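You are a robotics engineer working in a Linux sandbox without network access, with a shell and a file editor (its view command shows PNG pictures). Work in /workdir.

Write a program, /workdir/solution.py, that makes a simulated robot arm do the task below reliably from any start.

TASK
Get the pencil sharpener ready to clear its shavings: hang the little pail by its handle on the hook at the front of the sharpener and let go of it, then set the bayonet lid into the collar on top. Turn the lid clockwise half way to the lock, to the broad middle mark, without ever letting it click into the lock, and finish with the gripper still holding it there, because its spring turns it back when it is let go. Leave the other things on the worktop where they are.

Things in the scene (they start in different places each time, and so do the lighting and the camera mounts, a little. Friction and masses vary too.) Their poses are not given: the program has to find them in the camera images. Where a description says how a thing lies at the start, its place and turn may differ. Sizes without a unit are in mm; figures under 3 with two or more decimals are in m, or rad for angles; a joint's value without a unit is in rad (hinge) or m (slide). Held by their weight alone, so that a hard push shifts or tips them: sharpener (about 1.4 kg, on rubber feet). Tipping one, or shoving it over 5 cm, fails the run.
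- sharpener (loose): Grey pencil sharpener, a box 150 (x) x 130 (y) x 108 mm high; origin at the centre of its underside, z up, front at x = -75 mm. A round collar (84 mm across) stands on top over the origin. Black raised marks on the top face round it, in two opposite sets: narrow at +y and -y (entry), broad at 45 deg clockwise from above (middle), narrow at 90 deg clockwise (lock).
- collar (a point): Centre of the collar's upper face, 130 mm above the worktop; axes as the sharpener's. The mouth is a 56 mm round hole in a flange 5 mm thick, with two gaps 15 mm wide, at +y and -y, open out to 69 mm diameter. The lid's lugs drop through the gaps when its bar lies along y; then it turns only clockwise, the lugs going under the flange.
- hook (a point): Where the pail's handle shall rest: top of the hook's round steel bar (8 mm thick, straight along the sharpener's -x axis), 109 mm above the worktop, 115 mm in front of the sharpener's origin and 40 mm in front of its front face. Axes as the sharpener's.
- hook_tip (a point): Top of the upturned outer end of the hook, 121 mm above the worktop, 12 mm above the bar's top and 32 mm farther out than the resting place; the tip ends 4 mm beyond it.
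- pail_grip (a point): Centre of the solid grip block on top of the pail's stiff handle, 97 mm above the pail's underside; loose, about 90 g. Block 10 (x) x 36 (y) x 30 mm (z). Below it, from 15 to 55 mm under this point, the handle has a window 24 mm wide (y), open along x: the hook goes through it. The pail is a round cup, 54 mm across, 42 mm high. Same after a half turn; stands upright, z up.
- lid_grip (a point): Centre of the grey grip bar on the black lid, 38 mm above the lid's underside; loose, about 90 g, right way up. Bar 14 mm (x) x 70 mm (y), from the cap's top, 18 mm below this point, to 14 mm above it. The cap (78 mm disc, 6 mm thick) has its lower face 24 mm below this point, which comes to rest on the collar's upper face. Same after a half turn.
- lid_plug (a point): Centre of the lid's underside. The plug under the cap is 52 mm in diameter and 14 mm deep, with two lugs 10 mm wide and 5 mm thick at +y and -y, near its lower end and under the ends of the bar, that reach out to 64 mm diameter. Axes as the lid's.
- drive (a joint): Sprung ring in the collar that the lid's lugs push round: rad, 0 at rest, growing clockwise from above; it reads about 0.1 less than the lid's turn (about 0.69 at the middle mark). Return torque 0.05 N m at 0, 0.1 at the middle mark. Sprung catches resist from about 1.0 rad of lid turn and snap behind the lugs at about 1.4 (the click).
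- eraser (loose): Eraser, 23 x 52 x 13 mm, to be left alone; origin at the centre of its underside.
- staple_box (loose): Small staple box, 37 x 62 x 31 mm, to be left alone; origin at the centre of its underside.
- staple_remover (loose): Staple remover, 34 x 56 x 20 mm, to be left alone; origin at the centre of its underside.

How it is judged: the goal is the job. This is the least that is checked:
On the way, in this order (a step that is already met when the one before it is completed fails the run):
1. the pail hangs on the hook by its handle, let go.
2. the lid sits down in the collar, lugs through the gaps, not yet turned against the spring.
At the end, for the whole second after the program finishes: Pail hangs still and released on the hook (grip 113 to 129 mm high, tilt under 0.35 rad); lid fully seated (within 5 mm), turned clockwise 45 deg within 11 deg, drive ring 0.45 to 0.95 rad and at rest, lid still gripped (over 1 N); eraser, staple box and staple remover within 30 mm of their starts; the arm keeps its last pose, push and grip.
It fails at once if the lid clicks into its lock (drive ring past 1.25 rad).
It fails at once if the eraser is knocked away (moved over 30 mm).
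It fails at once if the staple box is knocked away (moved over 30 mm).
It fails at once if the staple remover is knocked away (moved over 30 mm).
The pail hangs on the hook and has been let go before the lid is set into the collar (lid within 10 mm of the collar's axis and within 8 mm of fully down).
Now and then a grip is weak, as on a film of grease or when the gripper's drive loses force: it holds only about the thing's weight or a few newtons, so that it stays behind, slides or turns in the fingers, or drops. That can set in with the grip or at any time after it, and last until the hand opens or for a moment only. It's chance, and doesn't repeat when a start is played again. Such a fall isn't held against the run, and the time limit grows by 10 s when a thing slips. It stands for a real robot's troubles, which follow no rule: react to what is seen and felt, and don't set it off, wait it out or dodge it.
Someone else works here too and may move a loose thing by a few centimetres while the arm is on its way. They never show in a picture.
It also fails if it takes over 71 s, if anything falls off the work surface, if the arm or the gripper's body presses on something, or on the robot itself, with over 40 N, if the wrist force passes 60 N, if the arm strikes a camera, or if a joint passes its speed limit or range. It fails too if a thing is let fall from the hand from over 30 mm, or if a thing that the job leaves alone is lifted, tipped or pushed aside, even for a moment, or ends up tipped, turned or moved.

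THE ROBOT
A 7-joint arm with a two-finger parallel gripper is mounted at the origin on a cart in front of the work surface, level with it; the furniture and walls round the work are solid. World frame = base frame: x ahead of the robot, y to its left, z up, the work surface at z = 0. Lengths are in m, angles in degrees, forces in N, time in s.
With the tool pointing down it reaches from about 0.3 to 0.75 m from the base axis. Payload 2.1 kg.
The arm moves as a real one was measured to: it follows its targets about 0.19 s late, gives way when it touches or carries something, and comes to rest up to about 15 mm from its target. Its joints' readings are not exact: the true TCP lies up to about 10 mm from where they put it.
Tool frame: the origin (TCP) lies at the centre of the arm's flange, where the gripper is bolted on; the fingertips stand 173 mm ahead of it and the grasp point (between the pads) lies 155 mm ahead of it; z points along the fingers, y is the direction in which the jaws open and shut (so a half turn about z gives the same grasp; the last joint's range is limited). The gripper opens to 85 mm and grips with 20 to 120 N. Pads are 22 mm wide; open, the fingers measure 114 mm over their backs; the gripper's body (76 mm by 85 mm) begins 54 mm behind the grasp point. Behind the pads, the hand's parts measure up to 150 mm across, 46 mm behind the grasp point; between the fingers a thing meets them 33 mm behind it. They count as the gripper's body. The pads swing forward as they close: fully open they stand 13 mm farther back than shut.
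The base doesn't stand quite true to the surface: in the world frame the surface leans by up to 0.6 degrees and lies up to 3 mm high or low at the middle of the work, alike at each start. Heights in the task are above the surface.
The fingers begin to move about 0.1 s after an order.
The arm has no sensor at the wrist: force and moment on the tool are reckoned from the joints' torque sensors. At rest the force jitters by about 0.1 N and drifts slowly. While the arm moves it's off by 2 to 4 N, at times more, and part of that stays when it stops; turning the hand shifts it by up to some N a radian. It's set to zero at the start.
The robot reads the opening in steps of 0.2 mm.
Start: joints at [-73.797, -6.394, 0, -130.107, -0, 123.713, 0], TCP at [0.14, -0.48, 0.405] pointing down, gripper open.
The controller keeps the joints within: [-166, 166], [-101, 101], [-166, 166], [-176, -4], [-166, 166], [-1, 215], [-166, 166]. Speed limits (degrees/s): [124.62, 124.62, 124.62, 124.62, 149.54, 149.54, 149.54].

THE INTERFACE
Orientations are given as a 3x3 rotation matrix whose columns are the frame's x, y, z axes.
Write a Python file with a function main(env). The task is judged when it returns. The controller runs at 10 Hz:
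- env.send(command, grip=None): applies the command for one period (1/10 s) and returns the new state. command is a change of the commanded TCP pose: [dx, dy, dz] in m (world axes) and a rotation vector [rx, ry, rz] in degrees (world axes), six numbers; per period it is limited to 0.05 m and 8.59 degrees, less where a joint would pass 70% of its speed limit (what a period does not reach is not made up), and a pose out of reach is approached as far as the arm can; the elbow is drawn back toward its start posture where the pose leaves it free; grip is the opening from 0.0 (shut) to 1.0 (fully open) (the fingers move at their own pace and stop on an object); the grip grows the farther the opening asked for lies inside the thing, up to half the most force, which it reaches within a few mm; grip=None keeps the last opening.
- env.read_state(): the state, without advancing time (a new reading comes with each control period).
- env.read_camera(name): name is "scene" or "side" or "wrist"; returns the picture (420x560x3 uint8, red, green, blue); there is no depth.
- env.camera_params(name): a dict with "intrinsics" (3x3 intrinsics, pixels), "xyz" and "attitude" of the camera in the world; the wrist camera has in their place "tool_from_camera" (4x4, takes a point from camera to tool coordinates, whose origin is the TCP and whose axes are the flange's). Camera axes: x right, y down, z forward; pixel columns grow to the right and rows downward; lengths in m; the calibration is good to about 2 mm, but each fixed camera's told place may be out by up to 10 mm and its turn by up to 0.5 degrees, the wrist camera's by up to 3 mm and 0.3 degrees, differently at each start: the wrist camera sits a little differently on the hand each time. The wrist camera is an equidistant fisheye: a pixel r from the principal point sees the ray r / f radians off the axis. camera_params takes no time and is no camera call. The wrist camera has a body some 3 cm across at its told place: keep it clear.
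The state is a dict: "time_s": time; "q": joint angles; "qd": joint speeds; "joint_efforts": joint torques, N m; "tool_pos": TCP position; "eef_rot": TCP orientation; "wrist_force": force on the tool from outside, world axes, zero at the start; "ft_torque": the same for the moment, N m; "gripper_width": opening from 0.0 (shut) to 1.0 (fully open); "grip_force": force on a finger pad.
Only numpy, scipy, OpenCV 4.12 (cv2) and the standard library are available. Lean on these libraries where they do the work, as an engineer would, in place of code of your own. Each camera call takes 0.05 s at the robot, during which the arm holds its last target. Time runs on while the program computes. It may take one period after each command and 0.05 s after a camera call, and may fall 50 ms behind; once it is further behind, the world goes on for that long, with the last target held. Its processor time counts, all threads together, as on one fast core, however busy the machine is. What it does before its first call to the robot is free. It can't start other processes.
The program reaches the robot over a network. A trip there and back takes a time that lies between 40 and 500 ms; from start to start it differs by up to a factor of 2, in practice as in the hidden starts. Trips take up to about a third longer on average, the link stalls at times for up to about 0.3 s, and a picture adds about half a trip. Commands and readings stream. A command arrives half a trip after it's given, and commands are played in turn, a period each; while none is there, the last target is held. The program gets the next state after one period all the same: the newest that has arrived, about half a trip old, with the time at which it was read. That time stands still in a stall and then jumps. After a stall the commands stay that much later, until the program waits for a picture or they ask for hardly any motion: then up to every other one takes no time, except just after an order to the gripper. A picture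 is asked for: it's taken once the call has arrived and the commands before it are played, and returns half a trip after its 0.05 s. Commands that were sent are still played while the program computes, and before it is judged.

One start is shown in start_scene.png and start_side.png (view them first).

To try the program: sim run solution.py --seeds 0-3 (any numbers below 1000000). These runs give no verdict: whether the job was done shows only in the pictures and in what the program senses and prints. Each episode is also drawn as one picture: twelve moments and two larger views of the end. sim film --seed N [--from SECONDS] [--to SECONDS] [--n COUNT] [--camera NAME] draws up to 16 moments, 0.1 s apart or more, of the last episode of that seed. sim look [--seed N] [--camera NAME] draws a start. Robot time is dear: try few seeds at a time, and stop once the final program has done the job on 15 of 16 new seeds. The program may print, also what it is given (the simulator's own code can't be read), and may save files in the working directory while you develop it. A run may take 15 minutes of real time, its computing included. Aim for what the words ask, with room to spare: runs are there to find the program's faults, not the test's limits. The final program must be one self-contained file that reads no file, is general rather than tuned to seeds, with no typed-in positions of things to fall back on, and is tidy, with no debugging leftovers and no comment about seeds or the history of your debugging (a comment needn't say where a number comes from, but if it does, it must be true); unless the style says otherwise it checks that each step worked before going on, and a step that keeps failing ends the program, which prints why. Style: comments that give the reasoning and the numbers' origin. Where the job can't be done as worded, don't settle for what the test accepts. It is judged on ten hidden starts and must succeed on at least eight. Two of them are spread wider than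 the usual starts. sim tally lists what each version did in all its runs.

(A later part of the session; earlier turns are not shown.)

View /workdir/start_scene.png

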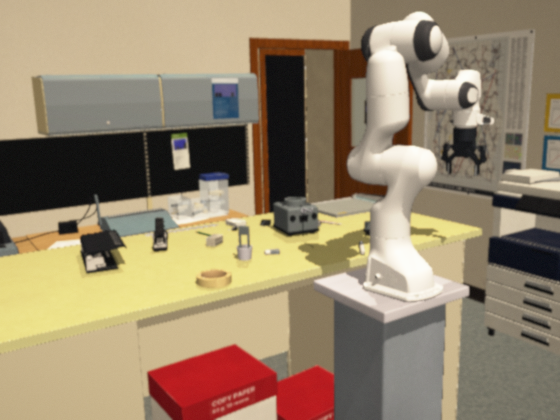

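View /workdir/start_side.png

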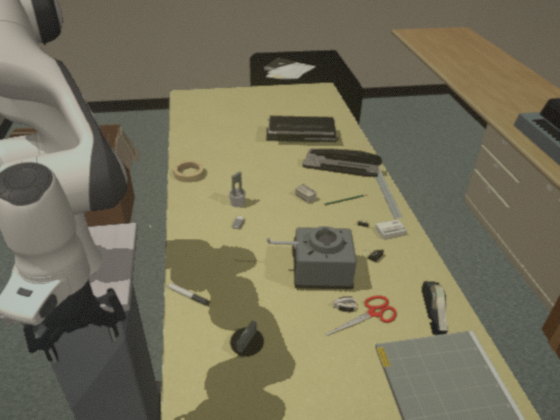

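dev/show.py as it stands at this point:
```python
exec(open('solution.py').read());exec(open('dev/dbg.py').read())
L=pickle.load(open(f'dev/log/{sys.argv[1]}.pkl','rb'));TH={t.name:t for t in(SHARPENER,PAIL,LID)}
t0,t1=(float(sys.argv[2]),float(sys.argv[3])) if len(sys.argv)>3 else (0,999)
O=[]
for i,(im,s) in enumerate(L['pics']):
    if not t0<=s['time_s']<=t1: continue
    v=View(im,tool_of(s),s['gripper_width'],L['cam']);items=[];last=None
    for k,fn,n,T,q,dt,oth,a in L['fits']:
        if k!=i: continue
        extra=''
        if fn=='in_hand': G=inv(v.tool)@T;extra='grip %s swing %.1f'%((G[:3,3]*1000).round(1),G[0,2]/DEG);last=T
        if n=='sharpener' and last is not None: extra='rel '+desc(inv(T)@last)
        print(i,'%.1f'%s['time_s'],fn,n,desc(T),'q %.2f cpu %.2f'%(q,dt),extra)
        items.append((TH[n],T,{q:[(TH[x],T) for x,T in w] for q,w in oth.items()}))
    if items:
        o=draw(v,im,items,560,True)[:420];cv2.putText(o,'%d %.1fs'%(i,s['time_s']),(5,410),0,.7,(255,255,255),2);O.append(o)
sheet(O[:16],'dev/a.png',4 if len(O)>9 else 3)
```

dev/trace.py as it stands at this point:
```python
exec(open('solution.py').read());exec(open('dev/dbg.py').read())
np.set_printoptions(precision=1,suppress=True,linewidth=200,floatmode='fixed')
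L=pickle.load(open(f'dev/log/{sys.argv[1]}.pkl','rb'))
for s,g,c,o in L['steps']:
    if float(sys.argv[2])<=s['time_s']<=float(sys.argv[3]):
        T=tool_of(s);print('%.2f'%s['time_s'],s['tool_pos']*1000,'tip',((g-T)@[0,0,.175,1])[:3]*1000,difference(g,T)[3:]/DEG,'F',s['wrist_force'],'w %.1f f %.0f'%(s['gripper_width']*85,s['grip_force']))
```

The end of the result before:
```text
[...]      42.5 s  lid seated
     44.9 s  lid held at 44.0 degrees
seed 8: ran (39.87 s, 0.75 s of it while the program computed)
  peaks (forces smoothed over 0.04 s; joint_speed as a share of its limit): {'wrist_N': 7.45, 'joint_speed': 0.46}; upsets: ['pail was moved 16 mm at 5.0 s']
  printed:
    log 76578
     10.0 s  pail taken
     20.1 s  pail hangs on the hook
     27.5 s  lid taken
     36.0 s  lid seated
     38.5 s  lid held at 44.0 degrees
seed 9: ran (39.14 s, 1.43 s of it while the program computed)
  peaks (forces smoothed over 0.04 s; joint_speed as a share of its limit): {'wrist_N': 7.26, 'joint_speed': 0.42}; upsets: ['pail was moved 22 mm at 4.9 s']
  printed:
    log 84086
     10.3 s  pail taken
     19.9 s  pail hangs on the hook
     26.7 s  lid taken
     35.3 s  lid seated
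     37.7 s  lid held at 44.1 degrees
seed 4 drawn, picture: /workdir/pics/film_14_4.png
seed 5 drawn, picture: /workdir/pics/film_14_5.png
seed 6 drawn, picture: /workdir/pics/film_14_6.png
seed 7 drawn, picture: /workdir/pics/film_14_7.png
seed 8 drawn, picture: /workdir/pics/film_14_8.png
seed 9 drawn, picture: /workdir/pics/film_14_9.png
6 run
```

```bash
cd /workdir; for k in 67636 67794 14217 76578 84086 41527 98178; do python3 dev/show.py $k 28 99 | grep rel | cut -c1-8,95- | tail -4; echo; done; python3 dev/show.py 12638 27 99;  python3 dev/trace.py 12638 29.5 43
```

View /workdir/dev/a.png

```text
13 34.9 l     0.7    -3.6  139.9 yaw    0.2 tilt   0.4   0.3
14 36.4 l     0.5     0.2  141.6 yaw    0.1 tilt   0.2   0.1
15 41.0 l     0.9     0.2  115.6 yaw   -0.0 tilt  -0.2   0.0
16 43.3 l     1.3     1.5  114.9 yaw  -43.7 tilt   0.7   0.7

15 46.0 l    -5.4    -5.5  165.9 yaw -179.3 tilt  -0.1  -0.3
16 47.9 l     1.1     0.5  139.6 yaw  179.6 tilt   0.5   0.9
17 51.6 l     0.8     0.5  116.3 yaw -180.0 tilt  -0.1  -0.3
18 54.0 l     0.6     1.3  114.5 yaw  135.9 tilt  -1.3  -0.7

12 33.5 l     0.5    -5.5  166.8 yaw   -0.4 tilt   0.2  -0.8
13 35.4 l     0.4     0.4  138.8 yaw    0.4 tilt   0.3  -0.0
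14 38.9 l     0.6    -0.8  115.5 yaw    0.0 tilt  -0.2   0.3
15 41.4 l    -0.1    -0.1  114.5 yaw  -43.8 tilt   0.9   1.4

12 30.3 l    -5.1    -4.6  166.1 yaw -179.9 tilt   1.3   0.5
13 32.1 l    -0.9    -0.1  141.1 yaw -179.9 tilt   0.2  -0.3
14 36.0 l     1.2    -0.5  116.4 yaw -180.0 tilt  -0.1  -0.3
15 38.5 l     0.8     1.5  114.9 yaw  136.0 tilt  -1.5  -0.9

12 29.5 l    -5.6    -3.9  166.4 yaw  179.9 tilt   0.4   0.7
13 31.2 l     0.3    -0.9  140.8 yaw -179.9 tilt   0.3  -0.2
14 35.3 l     1.4    -0.4  115.9 yaw  179.9 tilt  -0.4  -0.1
15 37.7 l     0.9     1.3  114.4 yaw  135.9 tilt  -1.1  -1.0

12 31.9 l    -4.3     2.5  164.0 yaw  179.9 tilt   0.0  -0.4
13 33.7 l     0.0    -1.5  140.5 yaw -179.8 tilt   0.2   0.0
14 37.8 l     1.5    -0.3  115.5 yaw  179.8 tilt  -0.0  -0.4
15 40.1 l     0.9     1.4  114.7 yaw  136.3 tilt  -1.1  -1.1

13 31.2 l    -4.3     3.3  163.8 yaw -179.2 tilt  -0.1  -0.2
14 33.0 l    -0.3    -1.3  140.4 yaw  179.6 tilt   0.4  -0.1
15 37.4 l     1.1    -0.4  116.0 yaw  180.0 tilt  -0.2  -0.1
16 39.7 l     0.8     1.2  115.0 yaw  136.1 tilt  -0.3  -0.2

12 27.3 in_hand lid   457.9  -191.2   20.8 yaw -145.6 tilt  -0.4  -0.0 q 0.99 cpu 0.03 grip [ -1.2   0.2 198.8] swing 0.0
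13 29.9 in_hand lid   673.3   -29.8  169.5 yaw  169.2 tilt  -0.3  -0.9 q 1.00 cpu 0.04 grip [-1.20e+00  1.00e-01  1.99e+02] swing 0.2
13 29.9 follow sharpener   680.1   -32.5    3.7 yaw  -11.4 tilt  -0.5  -0.5 q 0.95 cpu 0.05 rel    -6.1     2.9  165.8 yaw -179.3 tilt   0.3  -0.4
14 31.6 in_hand lid   678.1   -33.9  144.9 yaw  168.6 tilt  -0.4  -0.7 q 0.99 cpu 0.03 grip [-1.300e+00  1.000e-01  1.992e+02] swing 0.5
14 31.6 follow sharpener   678.8   -31.2    4.1 yaw  -10.9 tilt  -0.3   0.1 q 0.89 cpu 0.04 rel     0.6    -2.8  140.8 yaw  179.6 tilt   0.1  -0.7
15 35.8 in_hand lid   680.2   -31.0  132.4 yaw  169.1 tilt  -0.7  -0.0 q 0.99 cpu 0.03 grip [-1.500e+00  1.000e-01  1.989e+02] swing 0.7
15 35.8 follow sharpener   678.7   -29.8    4.1 yaw  -10.9 tilt  -0.7  -0.6 q 0.93 cpu 0.05 rel     2.9     0.8  128.2 yaw -180.0 tilt  -0.2   0.6
16 38.0 in_hand lid   677.8   -31.3  145.0 yaw  169.0 tilt  -0.8  -0.8 q 0.97 cpu 0.03 grip [-1.500e+00  1.000e-01  1.993e+02] swing 1.0
16 38.0 follow sharpener   678.2   -30.2    4.6 yaw  -11.0 tilt  -0.6  -0.6 q 0.95 cpu 0.04 rel     1.1     0.6  140.4 yaw -180.0 tilt  -0.1  -0.2
17 42.5 in_hand lid   677.7   -31.2  120.0 yaw  169.1 tilt  -0.8  -0.8 q 1.00 cpu 0.03 grip [-1.500e+00  1.000e-01  1.991e+02] swing 1.1
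17 42.5 follow sharpener   678.5   -29.6    3.8 yaw  -10.9 tilt  -0.7  -0.6 q 0.93 cpu 0.04 rel     0.7    -0.1  116.2 yaw  180.0 tilt  -0.0  -0.1
18 44.9 in_hand lid   678.7   -29.5  120.6 yaw  125.1 tilt  -1.5   0.2 q 1.00 cpu 0.04 grip [-1.40e+00  1.00e-01  1.99e+02] swing 1.2
18 44.9 follow sharpener   678.7   -31.7    5.6 yaw  -10.9 tilt  -0.6   0.4 q 0.98 cpu 0.05 rel     0.9     1.4  115.0 yaw  136.0 tilt  -0.9  -0.4
29.54 [653.5 -40.1 371.8] tip [20.5  4.6 -0.1] [-0.4  0.3 -3.8] F [ 0.6 -0.6 -0.0] w 13.1 f 59
29.64 [663.3 -34.1 370.5] tip [10.9 -1.4  1.3] [-0.4  0.2 -2.0] F [-0.2 -1.3 -0.7] w 13.1 f 59
29.97 [673.8 -34.6 368.6] tip [ 1.2 -0.6  0.9] [-0.3  0.0 -0.1] F [ 0.3 -1.2 -0.9] w 13.1 f 59
30.07 [674.1 -35.3 369.1] tip [ 1.5 -0.2 -4.2] [-0.3  0.0 -0.1] F [ 0.3 -1.1 -0.6] w 13.1 f 59
30.17 [674.2 -35.5 368.8] tip [  2.5  -0.3 -10.9] [-0.3 -0.1 -0.1] F [-0.6 -0.8  0.1] w 13.1 f 59
30.27 [674.3 -35.5 366.8] tip [  3.9  -0.6 -15.6] [-0.3 -0.3 -0.2] F [-0.5 -1.0 -0.2] w 13.1 f 59
30.35 [674.3 -35.6 363.1] tip [  5.1  -0.8 -16.3] [-0.2 -0.6 -0.1] F [-0.5 -1.4 -0.5] w 13.1 f 59
30.47 [674.4 -35.8 355.6] tip [  5.8  -0.6 -10.9] [-0.2 -0.8 -0.1] F [-0.4 -0.3  0.1] w 13.1 f 59
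30.57 [674.7 -36.1 348.9] tip [ 5.7 -0.2 -4.2] [-0.2 -0.8  0.0] F [-0.1 -0.6 -1.2] w 13.1 f 59
30.67 [675.2 -36.5 343.9] tip [5.3 0.2 0.8] [-0.1 -0.9  0.0] F [-0.6 -0.6 -1.1] w 13.1 f 59
30.77 [675.6 -36.6 341.6] tip [5.0 0.5 3.1] [-0.1 -0.9  0.0] F [-0.9 -0.5 -1.5] w 13.1 f 59
30.87 [675.7 -36.5 341.5] tip [4.8 0.5 3.3] [-0.1 -0.9  0.0] F [-0.4 -0.8 -1.5] w 13.1 f 59
30.97 [676.1 -36.4 342.1] tip [4.2 0.4 2.6] [-0.1 -0.8  0.0] F [-0.5 -0.8 -1.4] w 13.1 f 59
31.07 [676.4 -36.3 342.8] tip [3.6 0.2 1.9] [-0.1 -0.7  0.0] F [ 0.1 -1.1 -1.3] w 13.1 f 59
31.16 [676.7 -36.2 343.3] tip [3.1 0.2 1.5] [-0.1 -0.7  0.0] F [ 0.4 -1.2 -1.6] w 13.1 f 59
31.27 [676.9 -36.2 343.6] tip [2.6 0.2 1.1] [-0.1 -0.6  0.0] F [ 0.3 -1.6 -1.5] w 13.1 f 59
31.37 [677.1 -36.1 343.8] tip [2.1 0.2 1.0] [-0.0 -0.5  0.0] F [ 0.4 -1.3 -1.0] w 13.1 f 59
31.47 [677.3 -36.1 343.9] tip [1.6 0.3 0.8] [-0.0 -0.4  0.0] F [ 0.2 -1.4 -1.4] w 13.1 f 59
31.76 [677.7 -35.9 344.2] tip [ 0.5  0.4 -0.1] [-0.0 -0.1  0.0] F [ 0.1 -1.4 -0.9] w 13.1 f 59
31.85 [677.8 -35.9 344.3] tip [ 0.3  0.8 -1.2] [-0.1 -0.1  0.1] F [-0.1 -1.3 -0.9] w 13.1 f 59
31.95 [677.8 -35.7 344.3] tip [-0.0  1.4 -3.0] [-0.3  0.0  0.1] F [-0.1 -1.7 -0.8] w 13.1 f 59
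32.05 [677.8 -35.3 344.1] tip [-0.3  1.8 -4.5] [-0.3  0.1  0.2] F [-0.0 -1.5 -0.1] w 13.1 f 59
32.14 [677.6 -34.4 343.3] tip [-0.1  1.7 -5.3] [-0.4  0.1  0.2] F [ 0.5 -1.5 -0.1] w 13.1 f 59
32.25 [677.2 -32.9 341.7] tip [ 0.3  0.9 -4.8] [-0.4  0.1  0.2] F [-0.1 -0.9 -0.0] w 13.1 f 59
32.34 [677.0 -31.7 340.1] tip [ 0.6 -0.0 -3.8] [-0.4  0.0  0.2] F [-0.2 -0.9 -0.5] w 13.1 f 59
32.43 [677.0 -30.7 338.6] tip [ 0.9 -0.7 -2.3] [-0.3 -0.0  0.1] F [ 0.2 -0.4 -0.9] w 13.1 f 59
32.55 [677.0 -30.0 337.3] tip [ 0.9 -1.0 -1.0] [-0.2 -0.1  0.0] F [-0.2 -0.5 -0.9] w 13.1 f 59
32.64 [677.1 -29.8 336.9] tip [ 0.9 -0.9 -0.6] [-0.1 -0.1 -0.0] F [ 0.0 -0.7 -0.3] w 13.1 f 59
32.75 [677.1 -30.0 336.8] tip [ 0.8 -0.6 -0.5] [-0.0 -0.1 -0.0] F [ 0.3 -1.0 -0.3] w 13.1 f 59
32.85 [677.1 -30.2 336.9] tip [ 0.8 -0.4 -0.5] [-0.0 -0.1  0.0] F [ 0.3 -1.1 -0.5] w 13.1 f 59
32.94 [677.2 -30.2 336.9] tip [ 0.7 -0.3 -0.6] [-0.0 -0.1  0.0] F [ 0.3 -0.9 -0.6] w 13.1 f 59
33.05 [677.2 -30.2 337.0] tip [ 0.7 -0.3 -0.7] [-0.0 -0.0  0.0] F [ 0.2 -0.9 -0.8] w 13.1 f 59
33.15 [677.2 -30.2 337.0] tip [ 0.7 -0.3 -0.7] [-0.0 -0.0  0.0] F [ 0.2 -1.0 -0.8] w 13.1 f 59
33.25 [677.2 -30.2 337.0] tip [ 0.7 -0.3 -0.7] [-0.0 -0.0  0.0] F [ 0.4 -0.9 -0.6] w 13.1 f 59
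33.33 [677.2 -30.2 337.0] tip [ 0.7 -0.3 -0.7] [-0.0 -0.0  0.0] F [ 0.4 -0.9 -0.6] w 13.1 f 59
33.44 [677.2 -30.2 337.0] tip [ 0.7 -0.3 -0.7] [-0.0 -0.0  0.0] F [ 0.5 -0.9 -0.6] w 13.1 f 59
33.44 [677.2 -30.2 337.0] tip [ 0.7 -0.3 -0.7] [-0.0 -0.0  0.0] F [ 0.5 -0.9 -0.6] w 13.1 f 59
33.65 [677.2 -30.4 337.0] tip [ 0.7 -0.1 -0.7] [-0.0 -0.0  0.0] F [ 0.4 -1.0 -0.8] w 13.1 f 59
33.74 [677.2 -30.5 337.0] tip [ 0.7 -0.0 -0.7] [-0.0 -0.0  0.0] F [ 0.4 -1.2 -0.8] w 13.1 f 59
33.84 [677.2 -30.6 337.0] tip [ 0.7  0.1 -0.6] [-0.0 -0.0  0.0] F [ 0.5 -1.2 -0.8] w 13.1 f 59
33.96 [677.2 -30.7 336.9] tip [ 0.7  0.2 -0.5] [-0.0 -0.1  0.0] F [ 0.6 -1.5 -0.6] w 13.1 f 59
34.04 [677.2 -30.7 336.8] tip [ 0.8  0.2 -0.4] [-0.0 -0.1  0.0] F [ 0.5 -1.4 -0.6] w 13.1 f 59
34.13 [677.2 -30.6 336.6] tip [ 0.7  0.2 -0.3] [ 0.0 -0.1  0.0] F [ 0.4 -1.3 -0.5] w 13.1 f 59
34.25 [677.3 -30.5 336.6] tip [ 0.7  0.1 -0.8] [ 0.0 -0.1  0.0] F [ 0.3 -1.5 -0.4] w 13.1 f 59
34.34 [677.3 -30.4 336.5] tip [ 0.6  0.0 -2.0] [ 0.0 -0.0  0.0] F [ 0.3 -1.3 -0.6] w 13.1 f 59
34.45 [677.5 -30.4 336.3] tip [ 0.2 -0.0 -3.5] [0.0 0.0 0.0] F [ 0.7 -1.3 -0.7] w 13.1 f 59
34.55 [677.8 -30.4 335.4] tip [-0.2 -0.0 -4.5] [0.0 0.1 0.0] F [ 0.7 -1.7 -0.6] w 13.1 f 59
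34.65 [678.1 -30.4 334.0] tip [-0.6  0.0 -4.9] [0.0 0.1 0.0] F [ 0.3 -1.6 -0.8] w 13.1 f 59
34.75 [678.3 -30.5 332.2] tip [-0.8  0.1 -4.9] [0.0 0.1 0.0] F [-0.3 -1.6 -0.7] w 13.1 f 59
34.84 [678.5 -30.5 331.2] tip [-1.0  0.2 -5.6] [0.0 0.1 0.0] F [-1.4 -1.4  1.9] w 13.1 f 59
34.95 [678.5 -30.5 331.2] tip [-1.0  0.1 -7.4] [0.0 0.1 0.0] F [-1.7 -1.7  2.2] w 13.1 f 59
35.05 [678.4 -30.5 331.1] tip [-1.0  0.1 -9.1] [0.0 0.1 0.0] F [-1.7 -1.9  3.1] w 13.1 f 59
35.15 [678.4 -30.5 330.9] tip [ -1.0   0.1 -10.8] [0.0 0.2 0.0] F [-2.0 -2.2  4.2] w 13.1 f 60
35.23 [678.4 -30.5 330.8] tip [ -1.0   0.2 -12.4] [0.0 0.2 0.0] F [-2.3 -2.2  4.9] w 13.1 f 60
35.34 [678.4 -30.5 330.6] tip [ -1.0   0.2 -14.1] [0.0 0.2 0.0] F [-2.7 -2.3  6.3] w 13.1 f 60
35.44 [678.5 -30.5 330.7] tip [ -1.6   0.2 -15.5] [0.1 0.3 0.0] F [-3.0 -2.5  8.3] w 13.1 f 60
35.56 [678.6 -30.5 330.7] tip [ -1.7   0.2 -16.2] [0.1 0.3 0.0] F [-3.1 -2.4  9.1] w 13.1 f 60
35.65 [678.6 -30.5 330.7] tip [-1.8  0.2 -0.0] [0.1 0.3 0.0] F [-3.1 -2.4  9.2] w 13.1 f 60
35.97 [678.6 -30.4 331.5] tip [-1.8  0.1  0.5] [0.1 0.4 0.0] F [-1.5 -2.6  1.8] w 13.1 f 59
36.05 [678.6 -30.4 331.5] tip [-1.4  0.1  3.2] [0.0 0.3 0.0] F [-1.5 -2.5  1.8] w 13.1 f 59
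36.17 [678.6 -30.4 331.7] tip [-0.9  0.0  7.0] [0.0 0.2 0.0] F [-0.9 -2.5  0.4] w 13.1 f 59
36.27 [678.9 -30.5 332.2] tip [-0.9  0.1  9.3] [0.0 0.1 0.0] F [-0.7 -2.1 -1.2] w 13.1 f 59
36.37 [679.6 -30.7 333.9] tip [-1.7  0.4  9.2] [0.0 0.2 0.0] F [ 0.0 -1.9 -1.3] w 13.1 f 59
36.47 [680.6 -30.9 336.2] tip [-2.9  0.6  7.1] [0.0 0.3 0.0] F [-0.5 -1.9 -0.1] w 13.1 f 59
36.57 [681.1 -31.0 338.3] tip [-4.7  0.5  5.6] [0.2 0.4 0.0] F [-0.2 -1.9 -0.9] w 13.1 f 59
36.66 [681.3 -31.0 339.4] tip [-5.9  0.3  5.0] [0.4 0.4 0.1] F [ 0.1 -1.7 -1.2] w 13.1 f 59
36.76 [681.0 -31.0 339.9] tip [-6.5  0.1  5.1] [ 0.6  0.4 -0.0] F [ 0.4 -1.9 -0.9] w 13.1 f 59
36.87 [680.2 -30.9 340.0] tip [-5.5 -0.4  5.0] [ 0.5  0.3 -0.1] F [-0.9 -1.7 -1.5] w 13.1 f 59
36.98 [679.2 -31.1 340.4] tip [-4.2 -0.7  4.7] [ 0.4  0.2 -0.2] F [-0.6 -1.6 -1.1] w 13.1 f 59
37.07 [678.5 -31.3 340.8] tip [-3.5 -0.6  4.2] [ 0.3  0.2 -0.2] F [ 0.1 -2.3 -1.0] w 13.1 f 59
37.17 [678.1 -31.5 341.2] tip [-3.1 -0.5  3.9] [ 0.3  0.2 -0.2] F [ 0.6 -1.9 -1.4] w 13.1 f 59
37.27 [677.9 -31.6 341.3] tip [-2.8 -0.4  3.8] [ 0.3  0.2 -0.2] F [ 0.7 -2.2 -1.5] w 13.1 f 59
37.37 [677.8 -31.7 341.2] tip [-2.7 -0.3  3.8] [ 0.3  0.2 -0.2] F [ 1.0 -2.0 -1.1] w 13.1 f 59
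37.47 [677.7 -31.9 341.3] tip [-2.5 -0.1  3.8] [ 0.3  0.1 -0.2] F [ 0.6 -1.7 -1.0] w 13.1 f 59
37.57 [677.4 -32.1 341.6] tip [-2.2  0.0  3.5] [ 0.3  0.1 -0.1] F [ 0.8 -1.4 -1.6] w 13.1 f 59
37.66 [677.2 -32.2 342.1] tip [-1.9  0.1  2.9] [ 0.2  0.1 -0.1] F [ 1.1 -1.8 -2.0] w 13.1 f 59
37.77 [676.8 -32.3 343.0] tip [-1.5  0.0  2.1] [ 0.2  0.1 -0.0] F [ 1.1 -1.4 -2.4] w 13.1 f 59
38.06 [675.9 -32.4 344.8] tip [-0.5 -0.1 -0.4] [0.1 0.0 0.0] F [ 0.8 -1.2 -2.0] w 13.1 f 59
38.16 [675.8 -32.4 345.0] tip [-0.4 -0.1 -1.9] [0.0 0.1 0.0] F [ 0.8 -1.1 -2.0] w 13.1 f 59
38.26 [675.7 -32.5 344.9] tip [-0.4 -0.1 -3.8] [-0.0  0.1  0.0] F [ 1.0 -0.9 -2.0] w 13.1 f 59
38.36 [675.4 -32.6 344.3] tip [ 0.1  0.1 -5.2] [-0.1  0.0  0.0] F [ 0.4 -1.1 -1.2] w 13.1 f 59
38.41 [675.1 -32.8 343.7] tip [ 0.5  0.2 -6.0] [-0.2 -0.0  0.0] F [ 0.1 -1.3 -1.7] w 13.1 f 59
38.56 [674.1 -33.5 341.8] tip [ 2.3  0.9 -4.8] [-0.2 -0.3  0.1] F [ 0.4 -1.4 -1.3] w 13.1 f 59
38.66 [673.5 -33.8 340.6] tip [ 3.4  1.3 -3.7] [-0.2 -0.4  0.1] F [ 1.3 -0.8 -1.5] w 13.1 f 59
38.75 [673.1 -33.8 339.8] tip [ 4.1  1.4 -2.9] [-0.1 -0.5  0.1] F [ 1.5 -1.3 -0.8] w 13.1 f 59
38.85 [673.0 -33.5 339.7] tip [ 4.2  1.1 -2.8] [-0.1 -0.5  0.1] F [ 1.6 -1.4  0.1] w 13.1 f 59
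38.96 [673.1 -33.0 339.7] tip [ 4.1  0.6 -2.8] [-0.1 -0.5  0.1] F [ 1.4 -0.9 -0.8] w 13.1 f 59
39.06 [673.1 -32.6 339.8] tip [ 4.0  0.2 -2.9] [-0.1 -0.5  0.0] F [ 1.8 -0.9 -1.0] w 13.1 f 59
39.16 [673.3 -32.4 340.1] tip [ 3.7  0.0 -3.2] [-0.1 -0.5  0.0] F [ 1.8 -1.0 -0.5] w 13.1 f 59
39.26 [673.4 -32.4 340.4] tip [ 3.5  0.0 -3.5] [-0.1 -0.4  0.0] F [ 1.5 -1.3 -0.5] w 13.1 f 59
39.36 [673.5 -32.4 340.6] tip [ 3.3  0.0 -3.7] [-0.1 -0.4  0.0] F [ 1.1 -1.2 -0.8] w 13.1 f 59
39.46 [673.6 -32.4 340.6] tip [ 3.3  0.0 -3.7] [-0.1 -0.4  0.0] F [ 1.2 -1.3 -0.8] w 13.1 f 59
39.57 [673.6 -32.4 340.6] tip [ 3.3  0.1 -3.7] [-0.1 -0.4  0.0] F [ 1.1 -1.2 -0.9] w 13.1 f 59
39.66 [673.6 -32.4 340.5] tip [ 3.3  0.1 -3.6] [-0.1 -0.4  0.0] F [ 1.0 -1.5 -0.5] w 13.1 f 59
39.75 [673.6 -32.4 340.2] tip [ 3.3  0.1 -3.3] [-0.1 -0.4  0.0] F [ 1.1 -1.6 -0.4] w 13.1 f 59
39.85 [673.8 -32.4 339.7] tip [ 3.0  0.1 -2.8] [-0.1 -0.4  0.0] F [ 0.5 -1.3 -0.5] w 13.1 f 59
39.94 [674.0 -32.4 339.1] tip [ 2.6  0.1 -2.2] [-0.1 -0.3  0.0] F [ 0.4 -1.4 -0.2] w 13.1 f 59
40.04 [674.3 -32.5 338.3] tip [ 2.1  0.1 -1.4] [-0.1 -0.3  0.0] F [ 0.1 -1.2  0.1] w 13.1 f 59
40.16 [674.6 -32.4 337.5] tip [ 1.6  0.1 -0.6] [-0.1 -0.2 -0.0] F [ 0.9 -1.1 -0.4] w 13.1 f 59
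40.25 [674.8 -32.4 337.0] tip [ 1.2  0.0 -0.2] [-0.1 -0.1 -0.0] F [ 1.0 -0.9 -0.3] w 13.1 f 59
40.36 [675.0 -32.3 336.6] tip [ 0.8 -0.1  0.3] [-0.1 -0.1 -0.0] F [ 0.7 -1.0 -0.6] w 13.1 f 59
40.46 [675.2 -32.2 336.4] tip [ 0.6 -0.2  0.5] [-0.1 -0.0 -0.0] F [ 0.6 -1.0 -0.7] w 13.1 f 59
40.56 [675.2 -32.1 336.4] tip [ 0.5 -0.2 -0.1] [-0.1 -0.0 -0.0] F [ 0.6 -1.2 -0.8] w 13.1 f 59
40.66 [675.2 -32.0 336.4] tip [ 0.4 -0.2 -1.3] [-0.1 -0.0 -0.0] F [ 0.7 -1.2 -0.7] w 13.1 f 59
40.76 [675.2 -32.0 336.4] tip [ 0.5 -0.2 -3.1] [-0.1 -0.0 -0.0] F [ 0.8 -1.3 -0.8] w 13.1 f 59
40.86 [675.4 -32.1 336.1] tip [ 0.2 -0.2 -4.6] [-0.1  0.0 -0.0] F [ 0.9 -1.4 -0.6] w 13.1 f 59
40.96 [675.7 -32.1 335.0] tip [-0.2 -0.1 -5.3] [-0.1  0.1 -0.0] F [ 0.8 -1.4 -0.8] w 13.1 f 59
41.06 [675.9 -32.1 333.2] tip [-0.4 -0.1 -5.3] [-0.1  0.1 -0.0] F [ 0.0 -2.1 -1.6] w 13.1 f 59
41.15 [676.0 -32.1 331.1] tip [-0.4 -0.1 -5.0] [-0.1  0.1 -0.0] F [ 0.5 -2.7 -0.5] w 13.1 f 59
41.26 [676.0 -32.0 328.8] tip [-0.4 -0.1 -4.5] [-0.1  0.0 -0.0] F [ 0.8 -2.3 -0.3] w 13.1 f 59
41.37 [676.0 -31.9 326.7] tip [-0.3 -0.2 -4.2] [-0.1  0.0 -0.1] F [-0.2 -1.8 -0.1] w 13.1 f 59
41.45 [676.0 -31.9 325.2] tip [-0.3 -0.2 -4.5] [-0.1  0.0 -0.1] F [ 0.3 -1.4 -0.2] w 13.1 f 59
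41.55 [676.0 -31.9 323.5] tip [-0.3 -0.2 -4.6] [-0.1  0.0 -0.1] F [-0.6 -1.2 -0.5] w 13.1 f 59
41.66 [676.0 -31.9 321.6] tip [-0.2 -0.2 -4.5] [-0.1  0.0 -0.0] F [-0.7 -1.0 -0.5] w 13.1 f 59
41.76 [676.0 -31.9 319.9] tip [-0.2 -0.2 -4.1] [-0.1  0.0 -0.0] F [ 0.0 -1.4 -1.3] w 13.1 f 59
41.84 [676.0 -31.9 319.1] tip [-0.3 -0.1 -4.1] [-0.1  0.0 -0.0] F [-0.1 -1.8  0.8] w 13.1 f 59
41.96 [676.1 -31.9 319.1] tip [-0.6 -0.1 -4.2] [-0.1  0.1 -0.0] F [-0.6 -1.7  1.1] w 13.1 f 59
42.02 [676.1 -31.9 319.1] tip [-0.6 -0.1 -4.2] [-0.1  0.1 -0.0] F [-0.7 -1.8  1.0] w 13.1 f 59
42.02 [676.1 -31.9 319.1] tip [-0.6 -0.1 -4.2] [-0.1  0.1 -0.0] F [-0.7 -1.8  1.0] w 13.1 f 59
42.02 [676.1 -31.9 319.1] tip [-0.6 -0.1 -4.2] [-0.1  0.1 -0.0] F [-0.7 -1.8  1.0] w 13.1 f 59
42.58 [676.1 -31.9 319.1] tip [-0.8 -0.1 -4.2] [-0.1  0.1 -3.0] F [-0.8 -2.0  1.2] w 13.1 f 59
42.68 [676.1 -31.9 319.1] tip [-0.8 -0.1 -4.2] [-0.1  0.1 -5.9] F [-0.8 -1.7  1.1] w 13.1 f 59
42.78 [676.2 -31.5 319.1] tip [-1.0 -0.3 -4.2] [-0.0  0.2 -7.3] F [-0.8 -1.5  1.5] w 13.1 f 59
42.89 [676.2 -30.8 319.1] tip [-1.0 -0.7 -4.2] [ 0.1  0.2 -7.8] F [-4.0 -1.8  4.0] w 13.1 f 60
42.98 [676.2 -30.0 319.1] tip [-1.1 -1.1 -4.2] [ 0.2  0.2 -8.4] F [-4.8 -1.3  5.7] w 13.1 f 60
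```

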